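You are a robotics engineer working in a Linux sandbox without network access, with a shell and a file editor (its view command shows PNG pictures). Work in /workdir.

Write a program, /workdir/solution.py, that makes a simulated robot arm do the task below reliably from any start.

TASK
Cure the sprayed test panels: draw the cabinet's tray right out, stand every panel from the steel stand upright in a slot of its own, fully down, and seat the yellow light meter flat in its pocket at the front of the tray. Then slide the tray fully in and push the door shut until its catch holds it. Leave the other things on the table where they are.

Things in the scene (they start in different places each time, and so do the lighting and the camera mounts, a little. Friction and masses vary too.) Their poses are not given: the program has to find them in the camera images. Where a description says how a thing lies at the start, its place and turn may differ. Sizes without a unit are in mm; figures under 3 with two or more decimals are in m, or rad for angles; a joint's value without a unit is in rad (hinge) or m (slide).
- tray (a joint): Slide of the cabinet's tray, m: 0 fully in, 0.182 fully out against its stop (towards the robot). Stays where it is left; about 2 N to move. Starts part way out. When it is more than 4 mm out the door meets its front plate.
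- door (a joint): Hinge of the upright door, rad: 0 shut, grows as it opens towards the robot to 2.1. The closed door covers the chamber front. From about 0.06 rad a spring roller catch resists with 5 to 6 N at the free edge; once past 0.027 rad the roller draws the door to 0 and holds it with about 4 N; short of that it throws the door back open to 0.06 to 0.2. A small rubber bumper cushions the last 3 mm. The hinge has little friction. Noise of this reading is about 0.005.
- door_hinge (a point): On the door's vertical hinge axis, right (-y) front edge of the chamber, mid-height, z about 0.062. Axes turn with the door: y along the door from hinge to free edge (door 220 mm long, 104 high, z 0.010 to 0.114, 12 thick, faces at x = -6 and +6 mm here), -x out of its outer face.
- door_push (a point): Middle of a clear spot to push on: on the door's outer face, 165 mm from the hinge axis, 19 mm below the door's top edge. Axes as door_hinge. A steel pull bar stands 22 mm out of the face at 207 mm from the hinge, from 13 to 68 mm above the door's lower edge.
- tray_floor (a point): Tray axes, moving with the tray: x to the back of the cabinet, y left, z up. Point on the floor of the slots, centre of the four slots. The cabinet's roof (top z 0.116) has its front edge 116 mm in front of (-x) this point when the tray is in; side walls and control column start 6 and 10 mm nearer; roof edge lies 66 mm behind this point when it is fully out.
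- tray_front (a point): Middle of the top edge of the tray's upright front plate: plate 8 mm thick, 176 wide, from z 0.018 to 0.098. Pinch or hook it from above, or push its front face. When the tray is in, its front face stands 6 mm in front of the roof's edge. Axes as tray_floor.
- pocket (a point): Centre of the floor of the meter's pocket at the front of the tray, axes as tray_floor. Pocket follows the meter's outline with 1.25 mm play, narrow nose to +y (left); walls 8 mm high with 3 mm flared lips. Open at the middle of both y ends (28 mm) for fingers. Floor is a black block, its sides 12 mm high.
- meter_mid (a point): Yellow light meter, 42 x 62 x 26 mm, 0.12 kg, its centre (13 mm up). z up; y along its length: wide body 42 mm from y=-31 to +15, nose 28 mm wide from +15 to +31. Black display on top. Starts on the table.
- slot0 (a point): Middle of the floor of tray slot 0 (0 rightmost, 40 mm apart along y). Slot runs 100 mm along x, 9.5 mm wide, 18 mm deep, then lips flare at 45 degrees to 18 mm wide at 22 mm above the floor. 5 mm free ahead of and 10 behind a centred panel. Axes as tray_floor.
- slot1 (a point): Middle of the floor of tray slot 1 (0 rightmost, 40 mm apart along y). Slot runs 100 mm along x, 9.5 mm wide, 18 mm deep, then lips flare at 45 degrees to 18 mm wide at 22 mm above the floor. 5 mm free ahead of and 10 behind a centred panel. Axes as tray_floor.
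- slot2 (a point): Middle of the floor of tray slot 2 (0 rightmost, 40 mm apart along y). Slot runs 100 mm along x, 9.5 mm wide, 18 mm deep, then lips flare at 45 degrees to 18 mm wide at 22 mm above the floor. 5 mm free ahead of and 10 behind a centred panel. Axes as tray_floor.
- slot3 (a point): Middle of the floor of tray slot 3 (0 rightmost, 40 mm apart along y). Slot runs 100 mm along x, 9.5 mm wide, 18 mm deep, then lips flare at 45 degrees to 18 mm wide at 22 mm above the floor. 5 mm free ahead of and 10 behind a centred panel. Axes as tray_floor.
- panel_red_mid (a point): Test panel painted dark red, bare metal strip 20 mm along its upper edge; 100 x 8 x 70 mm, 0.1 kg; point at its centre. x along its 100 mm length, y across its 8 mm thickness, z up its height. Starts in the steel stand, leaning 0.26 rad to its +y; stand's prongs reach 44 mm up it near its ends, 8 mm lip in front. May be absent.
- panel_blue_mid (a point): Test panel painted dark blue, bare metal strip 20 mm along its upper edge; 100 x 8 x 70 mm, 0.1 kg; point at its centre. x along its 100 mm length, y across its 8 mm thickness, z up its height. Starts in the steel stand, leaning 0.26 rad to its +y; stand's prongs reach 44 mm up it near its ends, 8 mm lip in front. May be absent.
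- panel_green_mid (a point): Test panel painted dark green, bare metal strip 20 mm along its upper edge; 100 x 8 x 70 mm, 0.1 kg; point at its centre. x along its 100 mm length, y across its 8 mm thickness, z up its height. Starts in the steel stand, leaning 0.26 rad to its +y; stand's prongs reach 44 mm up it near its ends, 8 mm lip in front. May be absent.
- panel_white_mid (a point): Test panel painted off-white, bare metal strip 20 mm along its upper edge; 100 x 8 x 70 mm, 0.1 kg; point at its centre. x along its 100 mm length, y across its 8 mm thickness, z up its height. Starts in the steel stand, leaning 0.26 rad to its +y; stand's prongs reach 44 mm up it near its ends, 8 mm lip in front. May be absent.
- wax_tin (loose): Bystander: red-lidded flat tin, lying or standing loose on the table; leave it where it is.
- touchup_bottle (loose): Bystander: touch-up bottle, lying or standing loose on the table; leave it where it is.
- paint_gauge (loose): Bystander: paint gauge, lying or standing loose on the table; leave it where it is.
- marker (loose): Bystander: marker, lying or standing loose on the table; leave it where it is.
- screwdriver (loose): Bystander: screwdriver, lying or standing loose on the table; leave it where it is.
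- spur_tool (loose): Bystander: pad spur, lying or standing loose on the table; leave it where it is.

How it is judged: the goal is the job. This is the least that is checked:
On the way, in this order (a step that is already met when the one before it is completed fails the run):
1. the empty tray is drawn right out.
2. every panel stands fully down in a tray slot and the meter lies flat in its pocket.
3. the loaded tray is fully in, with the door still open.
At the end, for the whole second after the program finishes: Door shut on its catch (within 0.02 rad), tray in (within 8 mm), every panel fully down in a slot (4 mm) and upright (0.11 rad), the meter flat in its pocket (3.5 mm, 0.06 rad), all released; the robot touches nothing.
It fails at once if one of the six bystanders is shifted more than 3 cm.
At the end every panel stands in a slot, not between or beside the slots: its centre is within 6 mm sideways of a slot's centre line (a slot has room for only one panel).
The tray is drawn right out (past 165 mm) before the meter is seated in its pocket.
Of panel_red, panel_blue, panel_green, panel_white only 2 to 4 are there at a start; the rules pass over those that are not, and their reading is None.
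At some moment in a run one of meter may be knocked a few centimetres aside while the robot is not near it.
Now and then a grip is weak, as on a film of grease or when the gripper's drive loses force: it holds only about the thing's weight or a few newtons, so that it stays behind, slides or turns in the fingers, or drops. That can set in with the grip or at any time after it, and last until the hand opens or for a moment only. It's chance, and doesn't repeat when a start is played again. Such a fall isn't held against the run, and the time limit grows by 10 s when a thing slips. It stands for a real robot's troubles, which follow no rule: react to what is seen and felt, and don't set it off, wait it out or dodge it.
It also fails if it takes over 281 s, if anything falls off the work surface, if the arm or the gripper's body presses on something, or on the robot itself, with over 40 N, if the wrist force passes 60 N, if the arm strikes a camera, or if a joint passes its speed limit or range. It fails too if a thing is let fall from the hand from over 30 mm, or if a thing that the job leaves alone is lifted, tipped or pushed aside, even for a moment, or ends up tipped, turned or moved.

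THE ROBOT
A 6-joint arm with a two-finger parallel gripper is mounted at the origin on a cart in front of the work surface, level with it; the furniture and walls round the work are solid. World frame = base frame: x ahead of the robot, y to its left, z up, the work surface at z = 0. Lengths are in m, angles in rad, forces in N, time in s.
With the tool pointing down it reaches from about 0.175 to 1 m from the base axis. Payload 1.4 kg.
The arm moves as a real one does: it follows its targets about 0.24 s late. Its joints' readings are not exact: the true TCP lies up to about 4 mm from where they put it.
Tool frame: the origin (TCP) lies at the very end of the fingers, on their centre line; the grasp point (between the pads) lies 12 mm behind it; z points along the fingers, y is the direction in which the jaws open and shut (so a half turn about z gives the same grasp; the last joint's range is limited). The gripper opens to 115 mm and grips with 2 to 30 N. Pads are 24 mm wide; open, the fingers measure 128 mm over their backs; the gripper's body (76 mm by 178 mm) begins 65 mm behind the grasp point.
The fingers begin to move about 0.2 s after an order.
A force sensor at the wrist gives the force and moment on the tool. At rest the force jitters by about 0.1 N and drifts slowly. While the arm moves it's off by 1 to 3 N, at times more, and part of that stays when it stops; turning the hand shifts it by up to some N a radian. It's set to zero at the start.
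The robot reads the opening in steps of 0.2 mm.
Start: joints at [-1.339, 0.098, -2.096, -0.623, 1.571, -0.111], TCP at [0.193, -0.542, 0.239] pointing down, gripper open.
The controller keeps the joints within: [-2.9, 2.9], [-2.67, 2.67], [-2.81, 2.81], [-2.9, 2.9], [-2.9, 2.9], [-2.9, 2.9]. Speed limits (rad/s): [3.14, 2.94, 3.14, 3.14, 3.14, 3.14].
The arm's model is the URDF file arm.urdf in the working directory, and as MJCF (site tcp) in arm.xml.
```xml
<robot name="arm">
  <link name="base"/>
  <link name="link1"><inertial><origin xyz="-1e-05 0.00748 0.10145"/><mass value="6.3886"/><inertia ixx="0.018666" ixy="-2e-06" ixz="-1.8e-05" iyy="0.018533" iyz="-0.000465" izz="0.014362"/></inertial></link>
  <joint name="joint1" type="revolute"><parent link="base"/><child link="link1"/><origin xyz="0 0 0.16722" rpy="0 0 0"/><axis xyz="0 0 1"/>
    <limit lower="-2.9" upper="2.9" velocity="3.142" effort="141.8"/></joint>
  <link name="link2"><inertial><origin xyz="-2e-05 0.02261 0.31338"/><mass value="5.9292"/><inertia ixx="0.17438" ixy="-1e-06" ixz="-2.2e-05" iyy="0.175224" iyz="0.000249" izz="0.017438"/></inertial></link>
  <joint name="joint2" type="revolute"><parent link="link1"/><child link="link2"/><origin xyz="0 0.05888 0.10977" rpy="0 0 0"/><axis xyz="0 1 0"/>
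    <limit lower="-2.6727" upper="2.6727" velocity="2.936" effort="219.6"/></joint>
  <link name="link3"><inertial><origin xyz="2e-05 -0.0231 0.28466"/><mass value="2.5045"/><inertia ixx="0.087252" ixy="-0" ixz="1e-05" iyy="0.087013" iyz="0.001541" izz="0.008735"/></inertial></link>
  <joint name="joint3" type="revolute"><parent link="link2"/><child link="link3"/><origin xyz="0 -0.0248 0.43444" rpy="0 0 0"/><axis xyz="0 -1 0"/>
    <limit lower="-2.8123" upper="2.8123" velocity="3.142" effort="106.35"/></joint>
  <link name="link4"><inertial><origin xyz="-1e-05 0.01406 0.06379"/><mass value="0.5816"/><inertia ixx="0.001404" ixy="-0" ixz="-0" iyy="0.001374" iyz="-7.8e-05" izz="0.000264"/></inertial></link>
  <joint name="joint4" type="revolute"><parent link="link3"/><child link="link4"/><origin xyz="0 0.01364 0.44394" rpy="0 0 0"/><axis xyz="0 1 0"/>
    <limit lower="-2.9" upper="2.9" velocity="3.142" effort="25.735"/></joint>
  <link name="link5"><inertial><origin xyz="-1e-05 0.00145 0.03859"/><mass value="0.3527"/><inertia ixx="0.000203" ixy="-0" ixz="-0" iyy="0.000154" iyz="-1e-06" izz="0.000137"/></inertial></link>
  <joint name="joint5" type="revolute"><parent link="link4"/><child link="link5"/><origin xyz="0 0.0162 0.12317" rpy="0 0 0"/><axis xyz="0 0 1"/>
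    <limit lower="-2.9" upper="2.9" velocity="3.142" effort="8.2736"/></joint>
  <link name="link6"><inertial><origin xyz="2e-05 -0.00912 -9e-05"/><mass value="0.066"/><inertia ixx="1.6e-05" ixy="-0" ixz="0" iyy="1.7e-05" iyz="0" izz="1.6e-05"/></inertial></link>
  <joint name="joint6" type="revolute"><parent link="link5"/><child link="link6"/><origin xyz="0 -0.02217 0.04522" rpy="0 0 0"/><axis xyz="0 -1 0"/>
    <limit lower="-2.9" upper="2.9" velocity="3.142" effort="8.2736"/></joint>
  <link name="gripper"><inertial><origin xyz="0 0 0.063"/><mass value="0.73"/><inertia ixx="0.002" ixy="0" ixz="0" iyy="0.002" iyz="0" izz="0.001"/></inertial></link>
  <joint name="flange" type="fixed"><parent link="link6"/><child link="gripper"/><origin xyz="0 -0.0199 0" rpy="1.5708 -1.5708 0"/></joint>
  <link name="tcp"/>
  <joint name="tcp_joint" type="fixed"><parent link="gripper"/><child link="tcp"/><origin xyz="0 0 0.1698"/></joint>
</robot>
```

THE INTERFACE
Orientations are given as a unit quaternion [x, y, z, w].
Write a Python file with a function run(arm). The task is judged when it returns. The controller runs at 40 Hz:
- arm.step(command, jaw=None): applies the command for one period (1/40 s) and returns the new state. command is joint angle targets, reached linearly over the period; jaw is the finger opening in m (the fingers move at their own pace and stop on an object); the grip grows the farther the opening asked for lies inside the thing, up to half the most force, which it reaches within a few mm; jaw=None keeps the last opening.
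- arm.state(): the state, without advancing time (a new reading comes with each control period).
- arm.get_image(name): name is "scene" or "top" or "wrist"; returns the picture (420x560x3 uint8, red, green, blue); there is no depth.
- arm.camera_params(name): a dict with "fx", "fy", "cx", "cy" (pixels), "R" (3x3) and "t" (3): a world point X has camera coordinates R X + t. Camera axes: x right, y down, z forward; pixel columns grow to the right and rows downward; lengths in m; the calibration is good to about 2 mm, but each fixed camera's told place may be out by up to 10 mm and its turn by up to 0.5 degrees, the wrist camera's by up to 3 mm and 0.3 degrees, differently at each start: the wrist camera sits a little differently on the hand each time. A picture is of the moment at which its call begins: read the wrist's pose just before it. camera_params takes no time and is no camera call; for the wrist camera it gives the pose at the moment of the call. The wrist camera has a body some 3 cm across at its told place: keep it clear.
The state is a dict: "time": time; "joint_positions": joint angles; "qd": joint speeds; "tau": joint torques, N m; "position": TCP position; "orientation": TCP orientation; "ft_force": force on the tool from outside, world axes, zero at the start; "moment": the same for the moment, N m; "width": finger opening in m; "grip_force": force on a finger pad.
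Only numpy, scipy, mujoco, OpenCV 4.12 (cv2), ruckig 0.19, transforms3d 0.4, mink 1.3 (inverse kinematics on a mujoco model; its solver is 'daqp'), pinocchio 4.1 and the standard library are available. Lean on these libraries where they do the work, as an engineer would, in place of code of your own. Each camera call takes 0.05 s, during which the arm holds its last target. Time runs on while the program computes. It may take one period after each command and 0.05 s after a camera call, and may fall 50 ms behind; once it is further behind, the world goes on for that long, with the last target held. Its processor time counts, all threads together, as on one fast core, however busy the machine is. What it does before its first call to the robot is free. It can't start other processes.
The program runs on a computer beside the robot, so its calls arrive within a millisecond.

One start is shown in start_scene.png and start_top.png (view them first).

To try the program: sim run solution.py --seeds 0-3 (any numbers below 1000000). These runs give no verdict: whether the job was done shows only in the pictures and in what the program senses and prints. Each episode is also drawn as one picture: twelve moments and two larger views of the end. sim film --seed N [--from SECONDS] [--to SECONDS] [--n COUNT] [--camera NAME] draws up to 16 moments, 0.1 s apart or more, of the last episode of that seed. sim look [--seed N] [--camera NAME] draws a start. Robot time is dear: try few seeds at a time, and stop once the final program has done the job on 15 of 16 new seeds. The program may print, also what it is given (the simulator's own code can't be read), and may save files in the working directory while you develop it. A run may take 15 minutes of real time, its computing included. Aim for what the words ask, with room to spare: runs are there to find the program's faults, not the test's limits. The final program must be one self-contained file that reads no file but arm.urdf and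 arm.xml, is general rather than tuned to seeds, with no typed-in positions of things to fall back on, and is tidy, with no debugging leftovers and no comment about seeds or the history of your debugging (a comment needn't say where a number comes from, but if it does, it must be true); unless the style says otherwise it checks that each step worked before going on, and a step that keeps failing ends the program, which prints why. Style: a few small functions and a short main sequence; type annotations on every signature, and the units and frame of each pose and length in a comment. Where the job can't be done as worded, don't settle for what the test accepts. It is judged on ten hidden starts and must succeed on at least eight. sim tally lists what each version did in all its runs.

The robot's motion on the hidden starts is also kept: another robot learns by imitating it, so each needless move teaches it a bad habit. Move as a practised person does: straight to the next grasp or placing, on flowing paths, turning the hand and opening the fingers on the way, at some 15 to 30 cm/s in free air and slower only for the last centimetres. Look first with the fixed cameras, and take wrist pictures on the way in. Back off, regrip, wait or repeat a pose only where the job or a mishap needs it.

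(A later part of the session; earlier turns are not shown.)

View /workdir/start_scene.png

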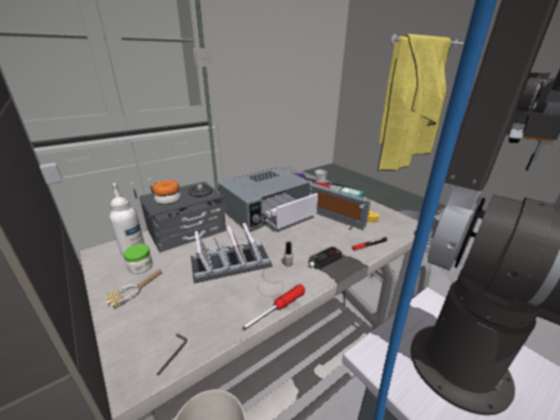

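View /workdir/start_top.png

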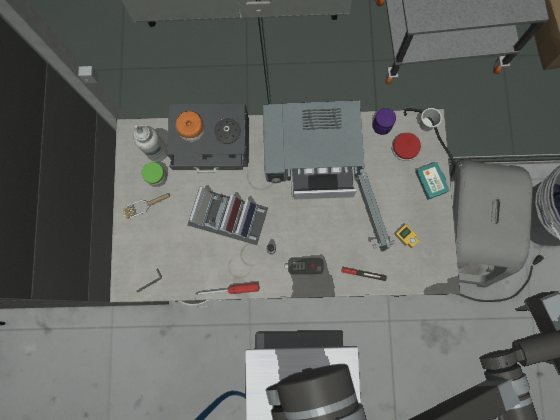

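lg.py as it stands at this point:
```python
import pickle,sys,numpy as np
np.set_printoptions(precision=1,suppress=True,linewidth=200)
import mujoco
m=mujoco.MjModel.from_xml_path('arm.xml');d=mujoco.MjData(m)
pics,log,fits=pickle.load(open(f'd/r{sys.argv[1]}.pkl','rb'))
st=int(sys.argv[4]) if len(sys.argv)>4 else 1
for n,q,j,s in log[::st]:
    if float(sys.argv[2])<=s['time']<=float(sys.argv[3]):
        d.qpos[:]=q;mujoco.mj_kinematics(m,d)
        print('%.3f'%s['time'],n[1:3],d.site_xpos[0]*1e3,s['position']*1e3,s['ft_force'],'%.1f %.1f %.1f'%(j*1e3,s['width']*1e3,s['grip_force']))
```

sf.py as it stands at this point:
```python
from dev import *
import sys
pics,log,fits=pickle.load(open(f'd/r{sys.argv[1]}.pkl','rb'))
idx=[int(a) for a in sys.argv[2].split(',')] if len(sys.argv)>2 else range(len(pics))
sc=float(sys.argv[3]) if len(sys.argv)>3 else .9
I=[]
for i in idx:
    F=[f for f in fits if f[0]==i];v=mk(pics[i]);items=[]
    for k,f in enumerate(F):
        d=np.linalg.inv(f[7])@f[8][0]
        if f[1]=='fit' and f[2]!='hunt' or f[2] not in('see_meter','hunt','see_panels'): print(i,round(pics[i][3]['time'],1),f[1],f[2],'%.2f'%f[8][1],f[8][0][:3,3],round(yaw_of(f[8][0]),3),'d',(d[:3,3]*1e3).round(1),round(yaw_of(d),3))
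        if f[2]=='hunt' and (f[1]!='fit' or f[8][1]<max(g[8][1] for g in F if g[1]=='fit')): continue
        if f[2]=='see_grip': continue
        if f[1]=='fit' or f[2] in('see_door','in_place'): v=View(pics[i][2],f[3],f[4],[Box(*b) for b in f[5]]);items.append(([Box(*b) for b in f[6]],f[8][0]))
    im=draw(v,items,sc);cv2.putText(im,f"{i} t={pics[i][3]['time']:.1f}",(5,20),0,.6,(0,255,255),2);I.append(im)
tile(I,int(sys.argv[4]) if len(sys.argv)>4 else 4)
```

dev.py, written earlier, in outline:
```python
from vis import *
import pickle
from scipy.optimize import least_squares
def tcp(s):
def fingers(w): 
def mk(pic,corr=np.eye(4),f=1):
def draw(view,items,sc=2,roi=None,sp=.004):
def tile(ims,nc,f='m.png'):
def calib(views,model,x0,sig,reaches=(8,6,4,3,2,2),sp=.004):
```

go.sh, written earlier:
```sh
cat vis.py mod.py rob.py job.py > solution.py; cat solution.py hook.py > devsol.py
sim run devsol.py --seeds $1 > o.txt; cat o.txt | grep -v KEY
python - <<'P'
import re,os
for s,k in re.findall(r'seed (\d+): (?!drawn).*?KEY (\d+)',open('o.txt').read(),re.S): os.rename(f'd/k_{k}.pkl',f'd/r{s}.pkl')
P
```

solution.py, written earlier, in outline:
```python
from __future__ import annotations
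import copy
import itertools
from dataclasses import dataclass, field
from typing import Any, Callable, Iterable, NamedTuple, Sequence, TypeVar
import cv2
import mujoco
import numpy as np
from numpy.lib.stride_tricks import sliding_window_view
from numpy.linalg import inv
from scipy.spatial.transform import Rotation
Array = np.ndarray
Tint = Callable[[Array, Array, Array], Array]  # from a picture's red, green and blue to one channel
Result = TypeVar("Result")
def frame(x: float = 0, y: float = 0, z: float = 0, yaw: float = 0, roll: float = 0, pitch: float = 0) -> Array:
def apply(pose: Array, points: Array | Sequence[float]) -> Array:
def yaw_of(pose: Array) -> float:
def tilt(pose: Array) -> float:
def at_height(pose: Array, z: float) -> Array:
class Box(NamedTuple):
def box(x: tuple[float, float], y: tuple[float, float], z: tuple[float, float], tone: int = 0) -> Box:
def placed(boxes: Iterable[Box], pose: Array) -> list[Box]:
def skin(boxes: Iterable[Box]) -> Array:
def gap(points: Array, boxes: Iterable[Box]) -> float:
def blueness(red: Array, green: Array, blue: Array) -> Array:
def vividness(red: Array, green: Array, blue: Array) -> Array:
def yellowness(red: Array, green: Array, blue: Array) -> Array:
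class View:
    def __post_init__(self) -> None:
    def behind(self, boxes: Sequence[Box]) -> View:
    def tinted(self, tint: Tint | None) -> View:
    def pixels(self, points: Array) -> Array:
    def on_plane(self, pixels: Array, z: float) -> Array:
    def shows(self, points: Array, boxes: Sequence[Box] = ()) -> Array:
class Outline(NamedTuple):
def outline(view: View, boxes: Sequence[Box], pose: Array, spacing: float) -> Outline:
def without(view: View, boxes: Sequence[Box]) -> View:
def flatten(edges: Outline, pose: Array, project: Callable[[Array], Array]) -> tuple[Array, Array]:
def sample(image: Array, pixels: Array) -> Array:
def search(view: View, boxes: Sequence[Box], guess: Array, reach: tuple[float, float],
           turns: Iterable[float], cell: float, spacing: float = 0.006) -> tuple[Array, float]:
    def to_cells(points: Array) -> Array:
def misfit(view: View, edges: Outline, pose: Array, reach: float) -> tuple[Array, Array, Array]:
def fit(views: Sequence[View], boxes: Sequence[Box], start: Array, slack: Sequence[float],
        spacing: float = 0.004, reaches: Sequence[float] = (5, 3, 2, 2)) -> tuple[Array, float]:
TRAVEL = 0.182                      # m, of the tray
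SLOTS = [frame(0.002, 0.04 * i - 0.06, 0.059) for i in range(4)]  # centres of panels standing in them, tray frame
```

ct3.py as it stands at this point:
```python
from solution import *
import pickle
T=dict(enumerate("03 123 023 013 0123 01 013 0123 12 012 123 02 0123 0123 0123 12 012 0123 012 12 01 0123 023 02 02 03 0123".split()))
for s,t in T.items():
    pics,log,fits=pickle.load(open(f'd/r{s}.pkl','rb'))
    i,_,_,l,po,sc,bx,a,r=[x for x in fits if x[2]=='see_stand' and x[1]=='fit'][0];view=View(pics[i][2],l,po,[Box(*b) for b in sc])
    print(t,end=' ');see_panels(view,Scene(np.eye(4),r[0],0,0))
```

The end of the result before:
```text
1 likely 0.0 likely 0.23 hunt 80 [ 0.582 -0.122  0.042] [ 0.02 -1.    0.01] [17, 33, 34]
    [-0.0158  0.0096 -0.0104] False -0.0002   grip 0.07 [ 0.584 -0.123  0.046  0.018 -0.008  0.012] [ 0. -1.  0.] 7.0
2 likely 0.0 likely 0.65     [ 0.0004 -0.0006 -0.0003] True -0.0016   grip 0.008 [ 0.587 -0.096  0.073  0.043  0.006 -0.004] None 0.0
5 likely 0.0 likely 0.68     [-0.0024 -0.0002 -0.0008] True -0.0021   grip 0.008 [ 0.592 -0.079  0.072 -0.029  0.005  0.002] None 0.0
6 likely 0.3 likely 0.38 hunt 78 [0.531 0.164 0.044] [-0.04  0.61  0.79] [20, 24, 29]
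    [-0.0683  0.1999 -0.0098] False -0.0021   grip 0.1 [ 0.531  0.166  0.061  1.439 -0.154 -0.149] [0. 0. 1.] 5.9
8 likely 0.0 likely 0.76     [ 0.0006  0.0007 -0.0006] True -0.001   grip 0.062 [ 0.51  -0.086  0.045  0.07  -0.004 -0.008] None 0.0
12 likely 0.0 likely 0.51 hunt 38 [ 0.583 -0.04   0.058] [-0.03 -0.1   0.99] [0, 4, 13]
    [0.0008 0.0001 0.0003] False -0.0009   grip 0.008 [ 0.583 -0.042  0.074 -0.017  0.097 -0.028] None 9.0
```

```bash
cd /workdir; sed -i "s/re.findall(r'seed (\\\\d+): (?!drawn)/re.findall(r'seed (\\\\d+): ran/" go.sh; bash go.sh 25,27-29 | sed 's/np.float64//g'
```

```text
seed 25: ran (20.76 s, 3.38 s of it while the program computed)
  peaks (forces smoothed over 0.04 s; joint_speed as a share of its limit): {'wrist_N': 14.13, 'joint_speed': 0.32}
  printed:
    see_door 0.25 1.71
    bays [((143.2), [0, 3]), ((131.2), [0, 1, 3]), ((103.3), [0, 2, 3])]
    put 0.0055
    in_place 0.63 [ 0.0014 -0.0014  0.    ] 0.0
    Looking for it again: it may not be fully down
    likely 0.52 likely 0.54 hunt 28 [ 0.587 -0.059  0.042] [-0.06  0.98 -0.18] [10, 24, 27]
    Picking it up, try 1: there is no room to grasp it
    Picking it up, try 2: there is no room to grasp it
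    Picking it up, try 3: there is no room to grasp it
    Stopped: Picking it up keeps failing
seed 27: ran (58.06 s, 0.06 s of it while the program computed)
  peaks (forces smoothed over 0.04 s; joint_speed as a share of its limit): {'wrist_N': 27.31, 'joint_speed': 0.33}
  printed:
    see_door 0.2 1.77
    bays [((301.7), [0, 1, 2, 3]), ((258.1), [0, 2, 3]), ((226.0), [0, 1, 2])]
    put -0.0
    in_place 0.68 [-0.0007 -0.0007  0.    ] 0.0
    put -0.0
    in_place 0.56 [-0.0014  0.      0.    ] 0.0
    put -0.0
    in_place 0.71 [-0.0014 -0.0007  0.    ] 0.0
    put -0.0
    in_place 0.67 [-0.0014 -0.0007  0.    ] 0.0
    see_thing 0.76 [-0.0006  0.0011 -0.0004]
    see_grip 0.76 [-0.0003  0.     -0.011 ] 0.017
    put -0.0001
    in_place 0.74 [ 0.0008 -0.     -0.0015] 0.024
    push 0.0
    see_door 0.64 0.01
    Done: 4 panels and the meter are in, the door is shut
seed 28: ran (64.29 s, 0.09 s of it while the program computed)
  peaks (forces smoothed over 0.04 s; joint_speed as a share of its limit): {'wrist_N': 22.89, 'joint_speed': 0.47}
  printed:
    see_door 0.26 1.84
    bays [((372.3), [0, 1, 2, 3]), ((352.7), [1, 2, 3]), ((295.0), [0, 1, 2])]
    put -0.0
    in_place 0.6 [-0.0007 -0.0007  0.    ] 0.0
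    put -0.0
    in_place 0.79 [-0.     -0.0007  0.    ] 0.0
    put -0.0
    in_place 0.75 [-0.0014 -0.0007  0.    ] 0.0
    put -0.0
    in_place 0.73 [-0.0007 -0.0007  0.    ] 0.0
    see_thing 0.74 [-0.0014  0.0009  0.0001]
    see_thing 0.79 [ 0.001  -0.0003  0.0003]
    see_grip 0.74 [ 0.0008  0.     -0.0156] 0.027
    put 0.006
    in_place 0.75 [ 0.0003 -0.0001 -0.0015] 0.014
    push 0.0001
    see_door 0.69 -0.0
    Done: 4 panels and the meter are in, the door is shut
seed 29: ran (60.08 s, 0.06 s of it while the program computed)
  peaks (forces smoothed over 0.04 s; joint_speed as a share of its limit): {'wrist_N': 32.87, 'joint_speed': 0.29}
  printed:
    see_door 0.19 1.7
    bays [((248.4), [0, 1, 2, 3]), ((198.5), [0, 1, 3]), ((187.5), [0, 2, 3])]
    put -0.0
    in_place 0.51 [-0.0014 -0.0007  0.    ] 0.0
    put -0.0
    in_place 0.65 [-0.0014 -0.0007  0.    ] 0.0
    put -0.0
    in_place 0.6 [-0.0014 -0.0007  0.    ] 0.0
    put -0.0
    in_place 0.67 [ 0.     -0.0007  0.    ] 0.0
    see_thing 0.7 [-0.0078  0.0014 -0.0007]
    see_grip 0.75 [-0.0003  0.     -0.009 ] 0.017
    put -0.0001
    in_place 0.64 [0.0003 0.0004 0.0025] 0.023
    push 0.0008
    see_door 0.64 0.01
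    Done: 4 panels and the meter are in, the door is shut
seed 25 drawn, picture: /workdir/pics/film_68_25.png
seed 27 drawn, picture: /workdir/pics/film_68_27.png
seed 28 drawn, picture: /workdir/pics/film_68_28.png
seed 29 drawn, picture: /workdir/pics/film_68_29.png
4 run
```

```bash
cd /workdir; python lg.py 25 11.3 14.2 2; python sf.py 25 4,5,6,7,8 1.2 3 | grep -v evidence
```

View /workdir/m.png

```text
11.308 ['move_until', 'move'] [586.7 -77.  177.6] [576.5 -23.4 178.2] [-1.2 -0.3 -0.4] 0.0 7.9 15.0
11.358 ['move_until', 'move'] [587.8 -82.8 176. ] [579.  -35.8 178.3] [ 0.1  0.3 -0.3] 0.0 7.9 15.0
11.408 ['move_until', 'move'] [588.4 -86.2 172.3] [581.3 -47.3 178.3] [ 0.   0.2 -0.1] 0.0 7.9 15.0
11.458 ['move_until', 'move'] [588.7 -87.5 166.3] [583.4 -57.5 178. ] [-0.7 -0.8 -0.2] 0.0 7.9 15.0
11.508 ['move_until', 'move'] [588.8 -87.9 158.3] [585.2 -66.  177.1] [ 0.3 -1.3  0.4] 0.0 7.9 15.0
11.558 ['move_until', 'move'] [588.8 -87.9 149.2] [586.7 -72.6 175.2] [ 0.2 -1.1  0.9] 0.0 7.9 15.0
11.608 ['move_until', 'move'] [588.8 -87.9 140.5] [587.8 -77.5 171.7] [ 0.  -0.1  0.6] 0.0 7.9 15.0
11.658 ['move_until', 'move'] [588.8 -87.9 133.4] [588.6 -81.  166.7] [-0.   0.1  0.3] 0.0 7.9 15.0
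11.708 ['move_until', 'move'] [588.8 -87.9 128.6] [589.2 -83.2 160.4] [ 0.  -0.1  0.3] 0.0 7.9 15.0
11.808 ['move_until', 'move'] [588.8 -87.9 125.8] [588.7 -85.4 145.4] [-0.1  0.5 -0.1] 0.0 7.9 15.0
11.858 ['move_until', 'move'] [588.7 -87.9 123.8] [588.1 -85.8 138.9] [-0.6  0.  -0.9] 0.0 7.9 15.0
11.908 ['move_until', 'move'] [588.4 -87.8 120.7] [587.8 -86.1 134. ] [-0.  -0.6 -1.2] 0.0 7.9 15.0
11.958 ['move_until', 'move'] [588.1 -87.6 116. ] [588.  -86.5 130.6] [-0.1  0.7 -0.7] 0.0 7.9 15.0
12.008 ['move_until', 'move'] [587.6 -87.4 110.5] [588.4 -86.8 128. ] [-0.2  0.1 -0.4] 0.0 7.9 15.0
12.058 ['move_until', 'move'] [587.3 -87.3 105.8] [588.9 -87.  125.4] [-0.1 -0.2 -0.5] 0.0 7.9 15.0
12.108 ['move_until', 'feel'] [587.  -87.2 102.8] [589.1 -87.2 122.2] [-0.4 -0.  -0.8] 0.0 7.9 15.0
12.158 ['move_until', 'feel'] [586.9 -87.2 101.1] [588.9 -87.2 118.2] [ 0.3  0.4 -0.3] 0.0 7.9 15.0
12.208 ['move_until', 'feel'] [586.9 -87.2  99.2] [588.3 -87.2 113.8] [0.2 0.2 0.2] 0.0 7.9 15.0
12.258 ['move_until', 'feel'] [586.9 -87.2  96.7] [587.6 -87.1 109.5] [-0.9  0.3 -1. ] 0.0 7.9 15.0
12.308 ['move_until', 'feel'] [586.9 -87.2  93.9] [587.1 -87.  106. ] [-0.8  0.4 -1.3] 0.0 7.9 15.0
12.358 ['move_until', 'feel'] [586.9 -87.2  91.2] [586.9 -87.  103. ] [ 0.1 -0.2 -0.5] 0.0 7.9 15.0
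12.408 ['move_until', 'feel'] [586.9 -87.2  88.5] [587.  -87.1 100.5] [ 0.3  0.2 -1. ] 0.0 7.9 15.0
12.458 ['move_until', 'feel'] [586.9 -87.2  85.7] [587.2 -87.1  98.1] [-0.3 -0.1 -0.7] 0.0 7.9 15.0
12.508 ['move_until', 'feel'] [586.9 -87.2  83. ] [587.3 -87.2  95.7] [-0.3  0.3 -0. ] 0.0 7.9 15.0
12.558 ['move_until', 'feel'] [586.9 -87.2  80.3] [587.4 -87.2  93. ] [ 0.1  0.1 -0.2] 0.0 7.9 15.0
12.608 ['move_until', 'feel'] [586.9 -87.2  77.7] [587.3 -87.2  90.3] [-0.4  0.1 -0.5] 0.0 7.9 15.0
12.658 ['move_until', 'feel'] [586.9 -87.2  76.1] [587.2 -87.2  87.4] [-0.4  0.  -0.7] 0.0 7.9 15.0
12.708 ['move_until', 'feel'] [586.9 -87.2  75.4] [587.1 -87.2  84.6] [-0.3 -0.3 -0.4] 0.0 7.9 15.0
12.758 ['move_until', 'feel'] [586.9 -87.2  75.1] [586.9 -87.2  82. ] [ 0.1 -0.4 -0.9] 0.0 7.9 15.0
12.808 ['move_until', 'feel'] [586.9 -87.2  74.7] [586.8 -87.1  79.8] [ 0.2 -0.1 -0.4] 0.0 7.9 15.0
12.858 ['wait', 'release'] [586.9 -87.1  76.7] [587.3 -87.2  78.7] [1.8 0.4 5.6] 22.0 7.9 15.0
12.908 ['wait', 'release'] [586.9 -87.1  79. ] [587.9 -87.3  78.2] [-3.3  1.1 12.7] 22.0 7.9 15.0
12.958 ['wait', 'release'] [586.9 -87.1  79. ] [588.1 -87.3  78.3] [-1.7  1.6  9.3] 22.0 7.9 15.0
13.008 ['move_until', 'move'] [586.9 -87.1  79.1] [588.1 -87.2  78.3] [0.6 1.2 5.2] 22.0 7.9 15.0
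13.058 ['move_until', 'move'] [586.9 -87.1  79.8] [587.7 -87.2  78.1] [-0.7 -0.1  0.3] 22.0 9.0 0.0
13.108 ['move_until', 'move'] [586.9 -87.1  82.1] [587.  -87.1  77.7] [-0.5  0.1  0.1] 22.0 14.3 0.0
13.158 ['move_until', 'move'] [586.9 -87.1  86.5] [586.7 -87.   77.9] [-0.3  0.1 -0. ] 22.0 19.2 0.0
13.208 ['move_until', 'move'] [586.9 -87.1  93.7] [586.5 -87.   78.6] [-0.2  0.3 -0. ] 22.0 21.0 0.0
13.258 ['move_until', 'move'] [586.9 -87.1 103.3] [586.2 -86.9  80.1] [ 0.1  0.4 -0.4] 22.0 21.6 0.0
13.308 ['move_until', 'move'] [586.9 -87.1 114.5] [585.7 -86.8  82.9] [ 0.1  0.3 -0.4] 22.0 22.0 0.0
13.408 ['move_until', 'move'] [586.9 -87.1 125.8] [585.5 -86.7  93.7] [-0.7 -0.2  0.5] 114.0 22.0 0.0
13.458 ['move_until', 'move'] [586.9 -87.1 136.2] [586.3 -86.9 101.1] [-0.2  0.4  0.5] 114.0 22.0 0.0
13.508 ['move_until', 'move'] [586.9 -87.1 145.6] [586.8 -87.1 108.7] [-0.3  0.   0.3] 114.0 22.0 0.0
13.558 ['move_until', 'move'] [586.9 -87.1 154.7] [587.1 -87.1 116.6] [-1.1 -0.5  0.6] 114.0 22.0 0.0
13.608 ['move_until', 'move'] [587.  -87.1 164.3] [587.2 -87.2 124.9] [-0.3  0.2  0.4] 114.0 25.4 0.0
13.658 ['move_until', 'move'] [587.1 -87.4 174.8] [587.3 -87.2 133.5] [-0.2 -0.   0.4] 114.0 31.8 0.0
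13.708 ['move_until', 'move'] [587.6 -88.5 185.9] [587.3 -87.2 142.5] [-0.7  0.5  0.1] 114.0 39.2 0.0
13.758 ['move_until', 'move'] [588.8 -91.  196.8] [587.4 -87.3 151.8] [-0.3 -0.1 -0. ] 114.0 47.0 0.0
13.808 ['move_until', 'move'] [590.9 -95.4 206.4] [587.5 -87.7 161.4] [-0.7 -0.6  0.4] 114.0 54.9 0.0
13.858 ['move_until', 'move'] [ 593.8 -101.6  214.1] [588.  -88.6 171.5] [-0.8  0.2 -0.3] 114.0 62.8 0.0
13.908 ['move_until', 'move'] [ 597.2 -108.8  220. ] [589.  -90.3 181.8] [-0.6 -0.3 -0.2] 114.0 70.8 0.0
13.958 ['move_until', 'move'] [ 600.4 -115.6  224.3] [590.6 -93.2 191.8] [-0.   0.1  0. ] 114.0 78.7 0.0
14.008 ['move_until', 'move'] [ 603.  -121.   227.1] [592.7 -97.3 201.1] [-0.7 -0.1 -0.2] 114.0 86.6 0.0
14.058 ['move_until', 'move'] [ 604.6 -124.4  228.8] [ 595.3 -102.1  209.1] [-0.1 -0.4 -0. ] 114.0 94.6 0.0
14.108 ['move_until', 'move'] [ 605.4 -126.1  229.7] [ 597.9 -107.2  215.6] [-0.3 -0.2  0.5] 114.0 102.5 0.0
14.158 ['move_until', 'move'] [ 605.7 -126.7  230. ] [ 600.2 -112.1  220.6] [-0.3 -0.6  0.7] 114.0 109.6 0.0
4 8.2 search see_stand 0.65 [0.5477 0.2159 0.0005] -0.425 d [-0.  0.  0.] 0.0
4 8.2 fit see_stand 0.61 [0.5474 0.2161 0.0001] -0.424 d [-0.4  0.1 -0.5] 0.001
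5 11.7 search see_tray 0.77 [ 0.5855 -0.1069 -0.0006] 0.063 d [-2.4  1.2  0. ] 0.006
5 11.7 fit see_tray 0.74 [ 0.5862 -0.1072 -0.0015] 0.063 d [ 0.7 -0.4 -0.9] -0.0
5 11.7 search see_tray 0.64 [ 0.5862 -0.1072 -0.0015] 0.063 d [-0. -0.  0.] -0.0
6 13.3 search see_placed 0.63 [ 0.5884 -0.0885  0.0575] 0.063 d [ 1.4 -1.4  0. ] -0.0
```

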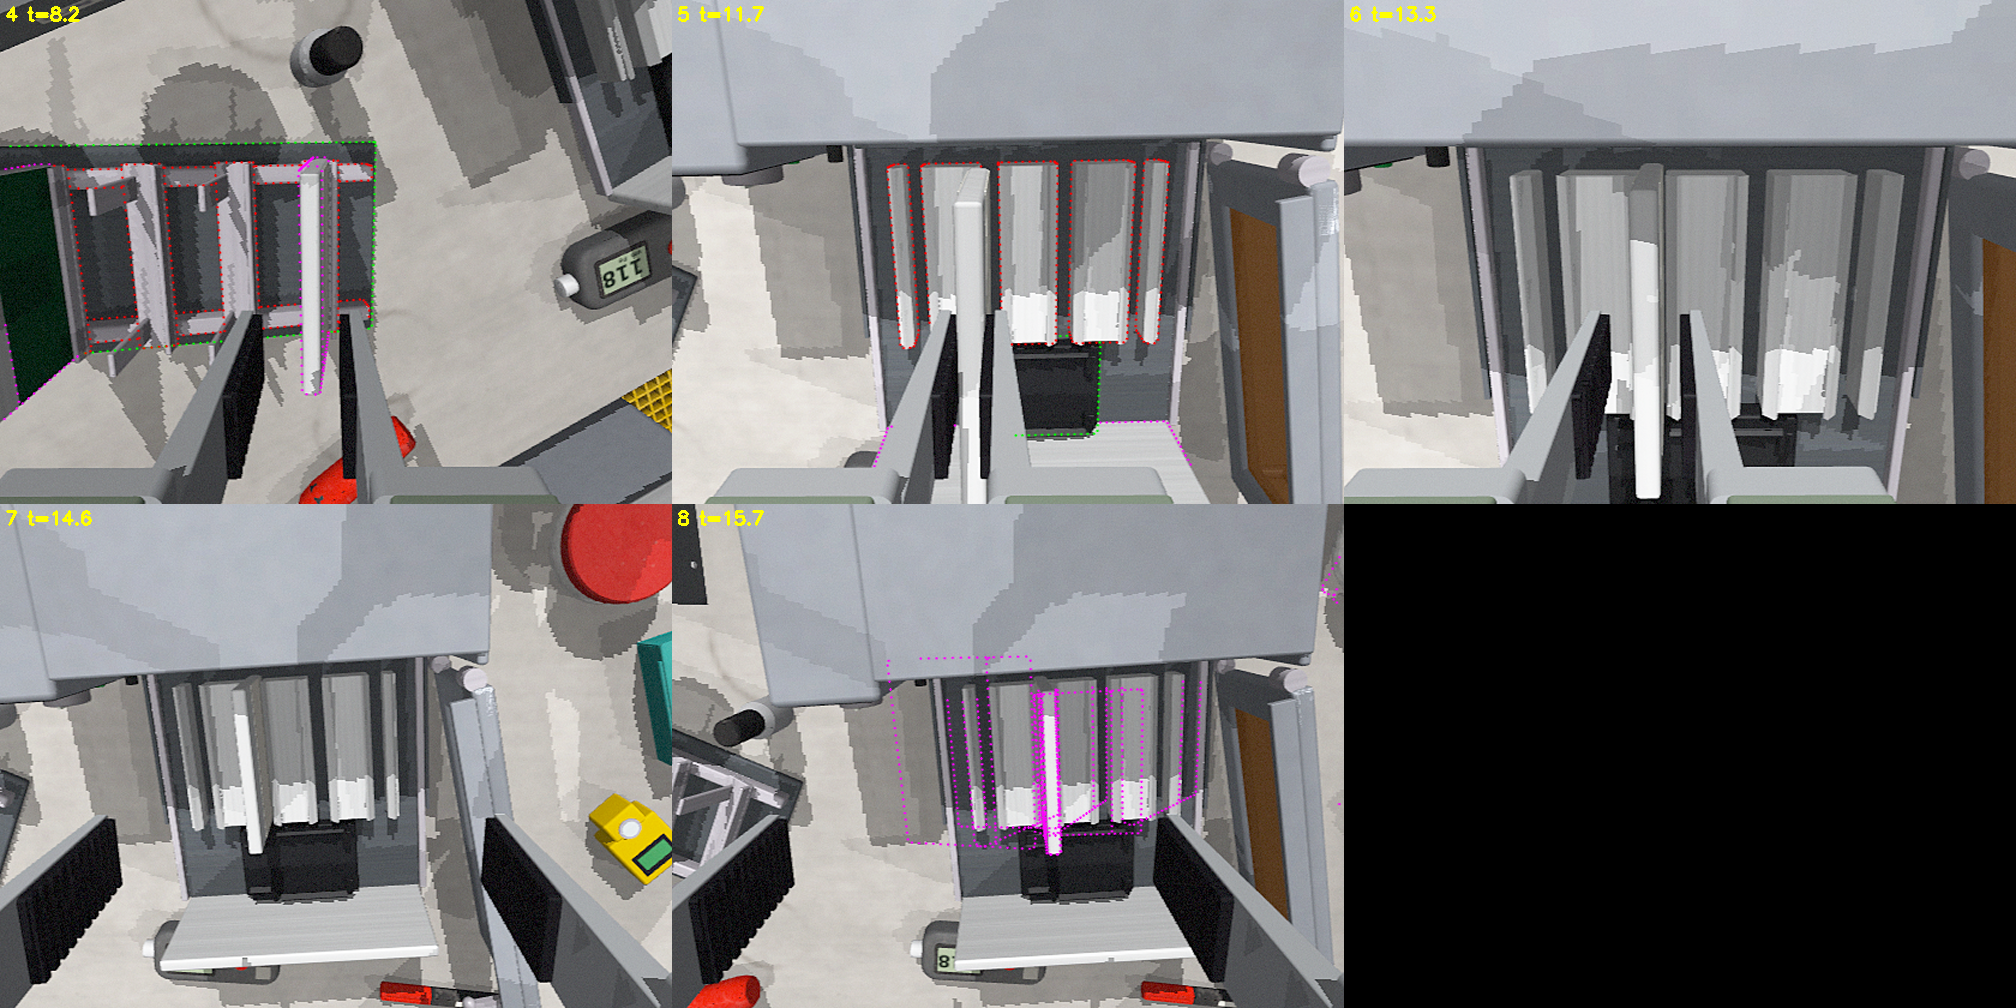

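```bash
cd /workdir; python lg.py 25 8.7 10.2 2; echo; python lg.py 20 8.3 10.2 2
```

```text
8.708 ['move_until', 'move'] [525.7 165.5  86. ] [528.7 171.3 109.4] [-0.2  0.2  1.1] 24.0 24.0 0.0
8.758 ['move_until', 'move'] [525.2 164.7  82.4] [527.9 170.1 104.1] [-0.2  0.4  0.8] 24.0 24.0 0.0
8.808 ['move_until', 'move'] [525.  164.2  80.3] [527.1 168.7  98.6] [-0.9 -0.2  0.2] 24.0 24.0 0.0
8.858 ['move_until', 'move'] [524.9 163.9  79. ] [526.2 167.5  93.5] [0.6 0.  0.1] 24.0 24.0 0.0
8.908 ['move_until', 'move'] [524.7 163.5  77.4] [525.5 166.4  89. ] [ 0.4 -0.1 -0.1] 24.0 24.0 0.0
8.958 ['move_until', 'move'] [524.5 163.1  75.7] [525.  165.5  85.5] [0.6 0.  0.4] 24.0 24.0 0.0
9.008 ['move_until', 'move'] [524.3 162.7  74. ] [524.8 164.9  82.8] [ 0.   0.2 -0.1] 24.0 24.0 0.0
9.058 ['move_until', 'move'] [524.2 162.3  72.7] [524.9 164.4  80.8] [0.  0.1 0.2] 24.0 24.0 0.0
9.108 ['move_until', 'move'] [524.1 162.2  72.3] [524.9 163.9  79.1] [-0.  -0.1 -0.1] 24.0 24.0 0.0
9.158 ['move_until', 'move'] [524.1 162.2  72.2] [524.9 163.5  77.6] [-0.3  0.1  0.1] 24.0 24.0 0.0
9.208 ['grip', 'lift'] [524.1 162.2  72.2] [524.7 163.2  76.1] [0.2 0.  0.1] 0.0 24.0 0.0
9.258 ['grip', 'lift'] [524.1 162.2  72.2] [524.5 162.9  75. ] [-0.2  0.3  0.1] 0.0 24.0 0.0
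9.308 ['grip', 'lift'] [524.1 162.2  72.2] [524.4 162.7  74.1] [-0.1  0.2  0.1] 0.0 24.0 0.0
9.358 ['grip', 'lift'] [524.1 162.2  72.2] [524.3 162.6  73.6] [-0.1  0.2  0.3] 0.0 24.0 0.0
9.408 ['grip', 'lift'] [524.1 162.2  72.2] [524.3 162.5  73.3] [-0.3 -0.   0.5] 0.0 22.9 0.0
9.458 ['grip', 'lift'] [524.1 162.2  72.2] [524.4 162.4  73.1] [-0.3  0.1  0.4] 0.0 17.6 0.0
9.508 ['grip', 'lift'] [524.1 162.2  72.2] [524.4 162.4  73. ] [-0.3  0.1  0.4] 0.0 10.6 0.0
9.558 ['move_until', 'lift'] [524.1 162.2  72.2] [524.5 161.5  73.1] [-5.3 -2.9  9.3] 0.0 8.1 15.0
9.608 ['move_until', 'lift'] [524.2 162.3  72.7] [524.5 161.5  73.1] [-6.4 -2.7 10.6] 0.0 8.1 15.0
9.658 ['move_until', 'lift'] [524.4 162.8  74.5] [524.5 161.5  73.1] [-6.5 -2.8 10.7] 0.0 8.1 15.0
9.708 ['move_until', 'lift'] [524.8 163.7  78.5] [524.5 161.5  73.1] [-6.4 -2.8 10.5] 0.0 8.1 15.0
9.758 ['move_until', 'lift'] [525.5 165.3  85. ] [524.4 161.5  73.1] [-0.9 -3.6  2.8] 0.0 8.1 15.0
9.808 ['move_until', 'lift'] [526.5 167.5  93.9] [523.7 161.7  73.4] [-0.1 -1.7 -1. ] 0.0 7.9 15.0
9.858 ['move_until', 'lift'] [527.6 169.9 104. ] [522.9 162.2  74.8] [-0.9 -0.1 -2.1] 0.0 7.9 15.0
9.908 ['move_until', 'lift'] [528.7 172.5 114.5] [523.  163.1  78.6] [-0.2  0.1 -1.8] 0.0 7.9 15.0
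9.958 ['move_until', 'lift'] [529.9 175.1 125.1] [524.  164.7  84.6] [-0.4 -0.2 -1.7] 0.0 7.9 15.0
10.008 ['move_until', 'lift'] [531.1 177.6 135.7] [525.4 166.6  92.4] [-0.2 -0.6 -1.1] 0.0 7.9 15.0
10.058 ['move_until', 'lift'] [532.2 180.2 146.2] [526.8 168.7 101.2] [-1.4 -1.  -1.3] 0.0 7.9 15.0
10.108 ['move_until', 'move'] [533.4 182.5 156.4] [528.2 171.  110.6] [-0.6 -0.1 -1.7] 0.0 7.9 15.0
10.158 ['move_until', 'move'] [534.5 183.9 165.2] [529.5 173.5 120.4] [ 0.6  0.2 -1.7] 0.0 7.9 15.0

8.317 ['move_until', 'move'] [442.4 189.5 114.7] [442.8 192.4 127.2] [-0.6 -0.1 -0.2] 24.0 24.0 0.0
8.367 ['move_until', 'move'] [442.2 188.2 109.8] [442.8 191.8 124.6] [-0.  -0.1  0.3] 24.0 24.0 0.0
8.417 ['move_until', 'move'] [441.9 186.8 104.3] [442.9 191.5 122.2] [-0.3 -0.3  0.3] 24.0 24.0 0.0
8.467 ['move_until', 'move'] [441.6 185.3  98.8] [443.1 191.  119.5] [-0.2 -0.3  0.5] 24.0 24.0 0.0
8.517 ['move_until', 'move'] [441.3 183.8  93.3] [443.2 190.1 115.9] [-0.1  0.3 -0.1] 24.0 24.0 0.0
8.567 ['move_until', 'move'] [441.  182.4  88. ] [442.9 189.  111.5] [-0.5 -0.5 -0.2] 24.0 24.0 0.0
8.617 ['move_until', 'move'] [440.7 181.3  83.5] [442.5 187.6 106.4] [-0.6 -0.5 -0.2] 24.0 24.0 0.0
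8.667 ['move_until', 'move'] [440.6 180.5  80.8] [442.  186.1 101. ] [-0.6  0.2 -0.1] 24.0 24.0 0.0
8.717 ['move_until', 'move'] [440.5 180.1  79.2] [441.4 184.7  95.7] [-0.6 -0.  -0.3] 24.0 24.0 0.0
8.767 ['move_until', 'move'] [440.4 179.7  77.8] [440.8 183.4  91. ] [-0.6 -0.7 -0.5] 24.0 24.0 0.0
8.817 ['move_until', 'move'] [440.4 179.3  76.1] [440.4 182.3  87. ] [-0.9 -0.5 -0.2] 24.0 24.0 0.0
8.867 ['move_until', 'move'] [440.3 178.8  74.4] [440.2 181.5  83.9] [-0.8 -0.4  0.1] 24.0 24.0 0.0
8.917 ['move_until', 'move'] [440.2 178.4  72.8] [440.3 180.8  81.5] [-1.  -0.2  0.2] 24.0 24.0 0.0
8.967 ['move_until', 'move'] [440.2 178.2  72. ] [440.5 180.3  79.6] [-0.6 -0.2 -0. ] 24.0 24.0 0.0
9.017 ['move_until', 'move'] [440.2 178.2  71.8] [440.6 179.9  78. ] [-0.4 -0.1 -0.1] 24.0 24.0 0.0
9.067 ['move_until', 'move'] [440.2 178.2  71.8] [440.6 179.4  76.4] [-0.1  0.1  0. ] 24.0 24.0 0.0
9.117 ['grip', 'lift'] [440.2 178.2  71.8] [440.5 179.1  75.1] [-0.1 -0.4 -0. ] 0.0 24.0 0.0
9.167 ['grip', 'lift'] [440.2 178.2  71.8] [440.4 178.8  74.1] [-0.5 -0.2 -0.2] 0.0 24.0 0.0
9.217 ['grip', 'lift'] [440.2 178.2  71.8] [440.3 178.6  73.4] [-0.3  0.2 -0. ] 0.0 24.0 0.0
9.267 ['grip', 'lift'] [440.2 178.2  71.8] [440.3 178.5  73. ] [-0.4  0.1  0.2] 0.0 24.0 0.0
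9.317 ['grip', 'lift'] [440.2 178.2  71.8] [440.4 178.5  72.8] [-0.4 -0.   0.1] 0.0 20.5 0.0
9.367 ['grip', 'lift'] [440.2 178.2  71.8] [440.4 178.4  72.6] [-0.3 -0.1  0.4] 0.0 14.1 0.0
9.417 ['grip', 'lift'] [440.2 178.2  71.8] [440.6 177.8  72.6] [-2.7 -3.4  6.9] 0.0 7.9 15.0
9.467 ['move_until', 'lift'] [440.2 178.2  71.9] [440.6 177.8  72.6] [-4.8 -2.4  8.7] 0.0 7.9 15.0
9.517 ['move_until', 'lift'] [440.2 178.5  72.9] [440.6 177.8  72.6] [-4.3 -2.2  8.1] 0.0 7.9 15.0
9.567 ['move_until', 'lift'] [440.4 179.2  75.7] [440.6 177.8  72.6] [-4.2 -2.2  8. ] 0.0 7.9 15.0
9.617 ['move_until', 'lift'] [440.6 180.6  81. ] [440.6 177.8  72.7] [-2.4 -2.3  5.4] 0.0 7.9 15.0
9.667 ['move_until', 'lift'] [440.9 182.6  88.9] [440.1 177.9  72.7] [ 0.2 -1.2 -0.2] 0.0 7.9 15.0
9.717 ['move_until', 'lift'] [441.4 185.2  98.5] [439.  178.   73.5] [-0.4 -0.8 -1.3] 0.0 7.9 15.0
9.767 ['move_until', 'lift'] [441.8 187.9 109. ] [438.4 178.6  76.1] [-0.4 -0.5 -1.5] 0.0 7.9 15.0
9.817 ['move_until', 'lift'] [442.3 190.7 119.6] [438.6 179.9  81. ] [-0.7 -0.  -1.3] 0.0 7.9 15.0
9.867 ['move_until', 'lift'] [442.8 193.5 130.2] [439.3 181.8  87.9] [-0.1 -0.8 -1.7] 0.0 7.9 15.0
9.917 ['move_until', 'lift'] [443.3 196.3 140.8] [440.2 184.1  96.1] [ 0.5 -1.  -1.3] 0.0 7.9 15.0
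9.967 ['move_until', 'move'] [443.7 199.  151.3] [441.2 186.6 105.3] [-0.3  0.1 -1.4] 0.0 7.9 15.0
10.017 ['move_until', 'move'] [444.3 201.2 160.9] [442.  189.2 115. ] [ 0.1 -0.3 -1.5] 0.0 7.9 15.0
10.067 ['move_until', 'move'] [445.4 202.1 168.8] [442.9 191.9 125. ] [-0.7 -0.2 -1.1] 0.0 7.9 15.0
10.117 ['move_until', 'move'] [447.3 200.5 174.1] [443.7 194.4 135. ] [-0.7 -1.3 -2.1] 0.0 7.9 15.0
10.167 ['move_until', 'move'] [450.4 196.  176.9] [444.8 196.6 144.8] [-1.4  0.3 -1.6] 0.0 7.9 15.0
```

```bash
cd /workdir; cat > ih.py <<'P'
from solution import *
import pickle
from dev import draw,tile,tcp
I=[]
for s in (20,24,25,27,29):
    pics,log,fits=pickle.load(open(f'd/r{s}.pkl','rb'))
    for i,nm,c,l,po,sc,bx,a,r in fits:
        st=pics[i][3]
        if c=='see_tray' and nm=='fit' and st['width']<.009:
            H=tcp(st)@TURN_OVER;v=View(pics[i][2],l,inv(H)@po,fingers(.008))
            im=draw(v,[(PANEL,frame(z=-.016))],3,(210,110,300,300));cv2.putText(im,str(s),(5,20),0,.6,(0,255,255),2);I.append(im)
tile(I,7)
P
python ih.py
```

View /workdir/m.png

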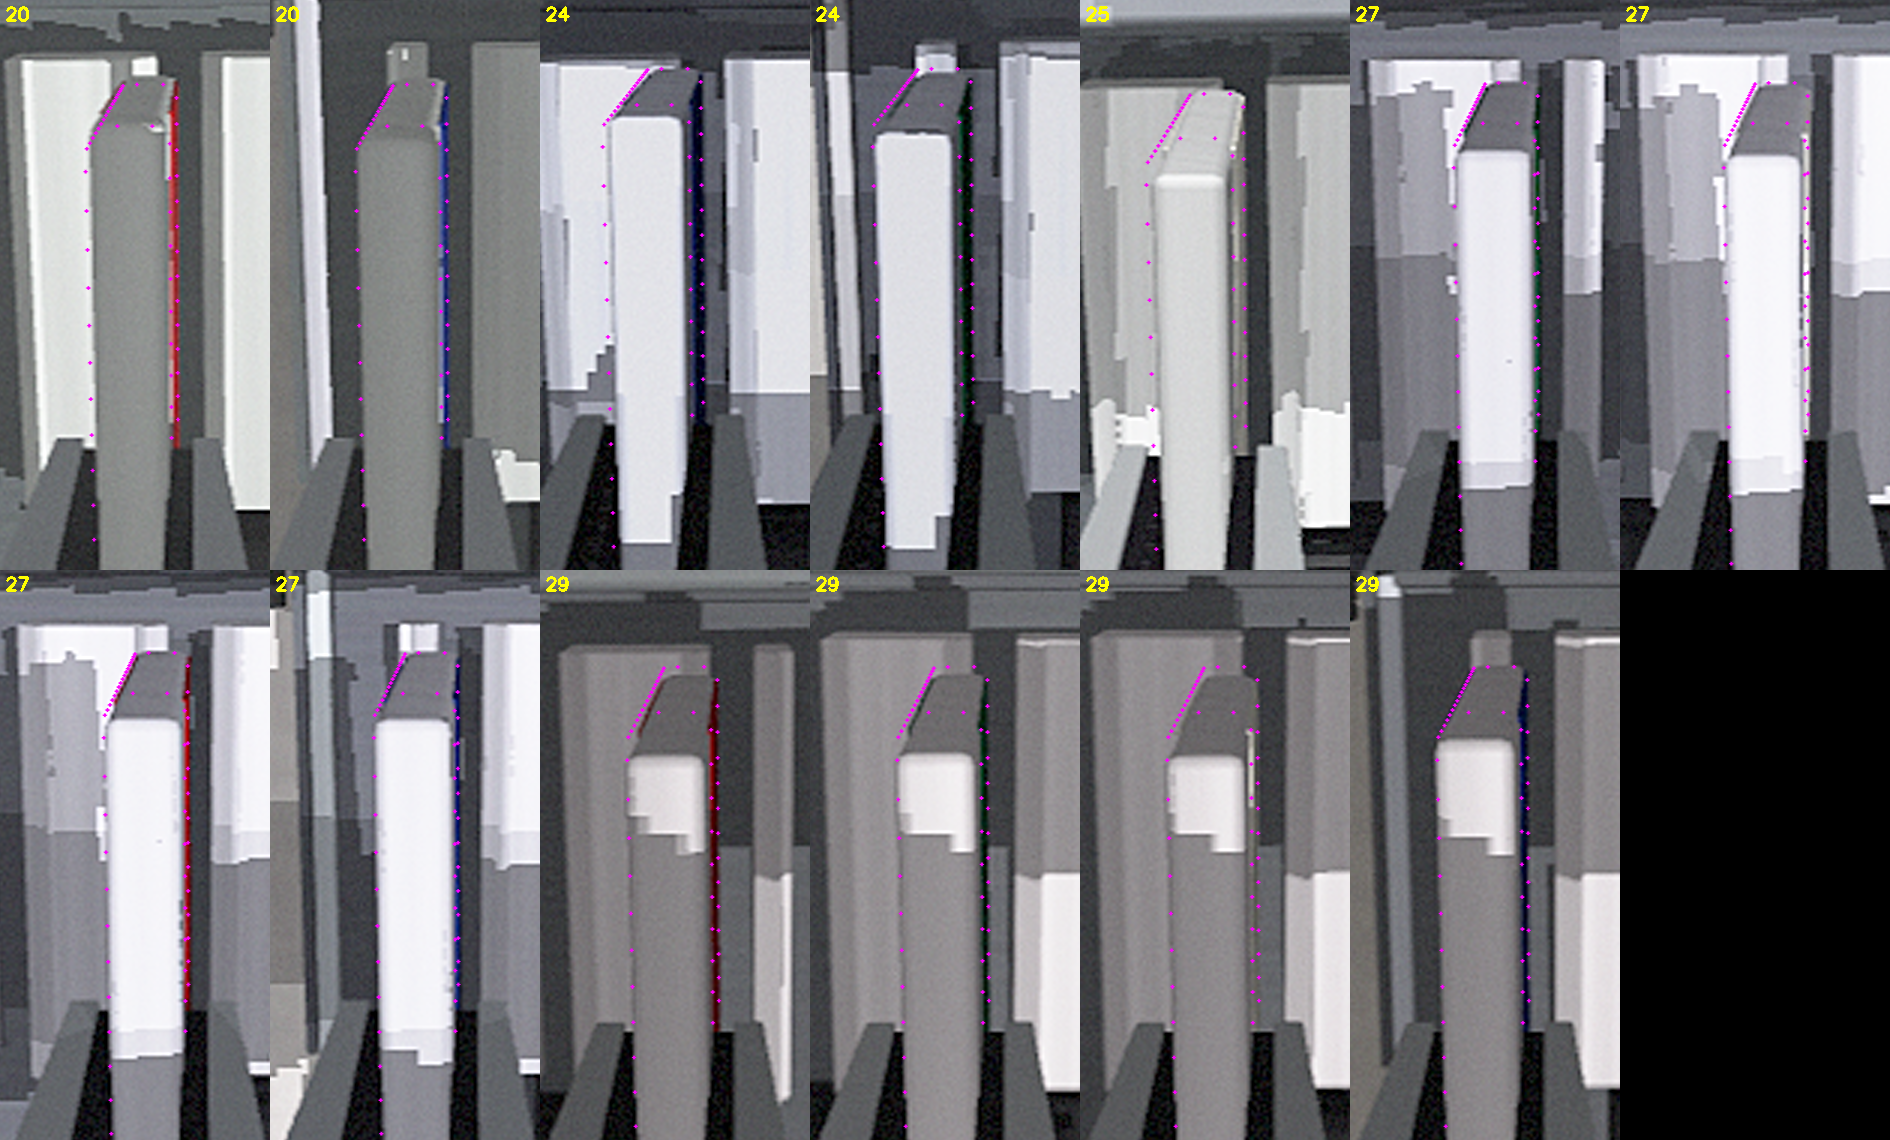

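```bash
cd /workdir; cat > ip2.py <<'P'
from solution import *
import pickle,glob,sys
X=np.arange(-.02,.0201,.0007)
def prof(v,pose):
    e=outline(v,PANEL+PANEL_TOP,pose,.001);e=Outline(*(p[abs(e.points[:,0])>.0499] for p in e))
    if len(e.tone)<3: return 'none'
    S=np.array([misfit(v,e,pose@frame(x),.5)[1].mean() for x in X]);return 'x%+5.1f in %.2f out %.2f n%3d'%(X[S.argmax()]*1e3,S[abs(X)<.005].max(),S[abs(X)>.008].max(),len(e.tone))
for s in (2,7,11,13,20,21,22,23,24,25,26,27,28,29):
    pics,log,fits=pickle.load(open(f'd/r{s}.pkl','rb'))
    P=[x for x in fits if x[2] in('in_place','see_placed') and x[1]=='search'];M=[x for x in fits if x[2] in('in_place','see_placed') and x[1]=='fit']
    for x in P:
        row=[]
        for y in [x]+M[-1:]:
            i,_,_,l,po,sc,bx,a,r=y
            scr=[Box(*b) for b in sc][:3]+panels([q[7] for q in P if q is not x and (y is not x or q[0]<x[0])])+[Box(*b) for b in x[5][-5:]]
            row.append(prof(View(pics[i][2],l,po,scr),x[7]@frame(0,(inv(x[7])@x[8][0])[1,3])))
        print(s,*row,sep=' | ')
for n,f in enumerate(sorted(glob.glob('d/h_*.pkl'))):
    if n in(2,5,12,15):
        V,sc,ism,likely=pickle.load(open(f,'rb'));sc=Scene(**sc);print(n,[prof(View(a,b,c,[Box(*x) for x in d]+placed(RACK,sc.tray)),likely[1]) for a,b,c,d in V])
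print(n)
P
python ip2.py
```

```text
2 | x -3.9 in 0.66 out 0.63 n144 | x +3.8 in 0.69 out 0.61 n 74
2 | x -3.2 in 0.67 out 0.66 n144 | x -0.4 in 0.75 out 0.38 n 82
2 | x +8.0 in 0.66 out 0.66 n144 | x -0.4 in 0.67 out 0.23 n 75
7 | x+12.9 in 0.54 out 0.66 n138 | x +0.3 in 0.66 out 0.21 n 75
7 | x +0.3 in 0.73 out 0.66 n142 | x +1.0 in 0.86 out 0.68 n 87
7 | x -0.4 in 0.74 out 0.65 n142 | x +0.3 in 0.76 out 0.41 n 76
7 | x+14.3 in 0.70 out 0.75 n142 | x +1.0 in 0.66 out 0.22 n 73
11 | x -6.0 in 0.67 out 0.62 n144 | x -2.5 in 0.73 out 0.42 n 83
11 | x -5.3 in 0.64 out 0.61 n144 | x -1.8 in 0.63 out 0.21 n 75
13 | x -2.5 in 0.63 out 0.60 n143 | x +0.3 in 0.56 out 0.19 n 75
13 | x -3.2 in 0.69 out 0.62 n143 | x -1.1 in 0.63 out 0.48 n 87
13 | x -0.4 in 0.71 out 0.61 n143 | x +2.4 in 0.66 out 0.39 n 71
13 | x +9.4 in 0.52 out 0.56 n143 | x +2.4 in 0.67 out 0.19 n 71
20 | x +2.4 in 0.67 out 0.56 n145 | x +3.8 in 0.65 out 0.31 n 71
20 | x +1.7 in 0.64 out 0.52 n142 | x +2.4 in 0.62 out 0.24 n 71
21 | x+12.9 in 0.64 out 0.73 n141 | x -2.5 in 0.74 out 0.23 n 75
21 | x+12.2 in 0.70 out 0.70 n141 | x -0.4 in 0.82 out 0.58 n 87
21 | x+10.8 in 0.69 out 0.72 n141 | x +0.3 in 0.78 out 0.47 n 71
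21 | x+10.8 in 0.61 out 0.68 n141 | x +0.3 in 0.51 out 0.18 n 71
22 | x -1.1 in 0.75 out 0.66 n142
22 | x -0.4 in 0.72 out 0.68 n142
22 | x +0.3 in 0.66 out 0.62 n142
23 | x +5.2 in 0.69 out 0.56 n145 | x +5.9 in 0.40 out 0.40 n 71
23 | x -0.4 in 0.69 out 0.49 n145 | x +1.0 in 0.62 out 0.24 n 71
24 | x+12.9 in 0.66 out 0.77 n132 | x +1.7 in 0.76 out 0.43 n 71
24 | x +9.4 in 0.70 out 0.73 n129 | x +0.3 in 0.64 out 0.23 n 71
25 | x+10.1 in 0.51 out 0.63 n130
26 | x +1.0 in 0.67 out 0.63 n141 | x +1.0 in 0.68 out 0.40 n 75
26 | x -0.4 in 0.63 out 0.62 n144 | x -0.4 in 0.73 out 0.62 n 87
26 | x +1.7 in 0.63 out 0.59 n144 | x +1.7 in 0.73 out 0.40 n 71
26 | x -0.4 in 0.66 out 0.59 n144 | x +1.0 in 0.55 out 0.34 n 71
27 | x+12.2 in 0.65 out 0.70 n140 | x +0.3 in 0.74 out 0.25 n 75
27 | x -1.8 in 0.62 out 0.56 n140 | x +0.3 in 0.73 out 0.46 n 86
27 | x+12.2 in 0.66 out 0.69 n140 | x +1.0 in 0.78 out 0.43 n 71
27 | x+12.2 in 0.65 out 0.67 n140 | x +1.0 in 0.64 out 0.23 n 71
28 | x +9.4 in 0.58 out 0.59 n131 | x -0.4 in 0.54 out 0.17 n 75
28 | x -0.4 in 0.72 out 0.66 n134 | x +1.7 in 0.85 out 0.69 n 87
28 | x -1.8 in 0.71 out 0.66 n133 | x +0.3 in 0.77 out 0.40 n 71
28 | x -1.1 in 0.69 out 0.69 n133 | x +1.0 in 0.62 out 0.27 n 71
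29 | x -1.8 in 0.66 out 0.60 n145 | x -0.4 in 0.62 out 0.24 n 75
29 | x -1.1 in 0.69 out 0.60 n146 | x -1.1 in 0.72 out 0.55 n 87
29 | x +5.9 in 0.58 out 0.54 n146 | x -0.4 in 0.68 out 0.38 n 71
29 | x +0.3 in 0.68 out 0.62 n146 | x +1.7 in 0.60 out 0.25 n 71
2 ['x -0.4 in 0.65 out 0.56 n171', 'x -0.4 in 0.68 out 0.58 n179']
5 ['x +5.2 in 0.61 out 0.49 n173', 'x -2.5 in 0.67 out 0.48 n175']
12 ['x -7.4 in 0.52 out 0.56 n173', 'x +6.6 in 0.62 out 0.55 n175']
15 ['x +1.0 in 0.75 out 0.52 n171', 'x +1.7 in 0.66 out 0.54 n181']
15
```

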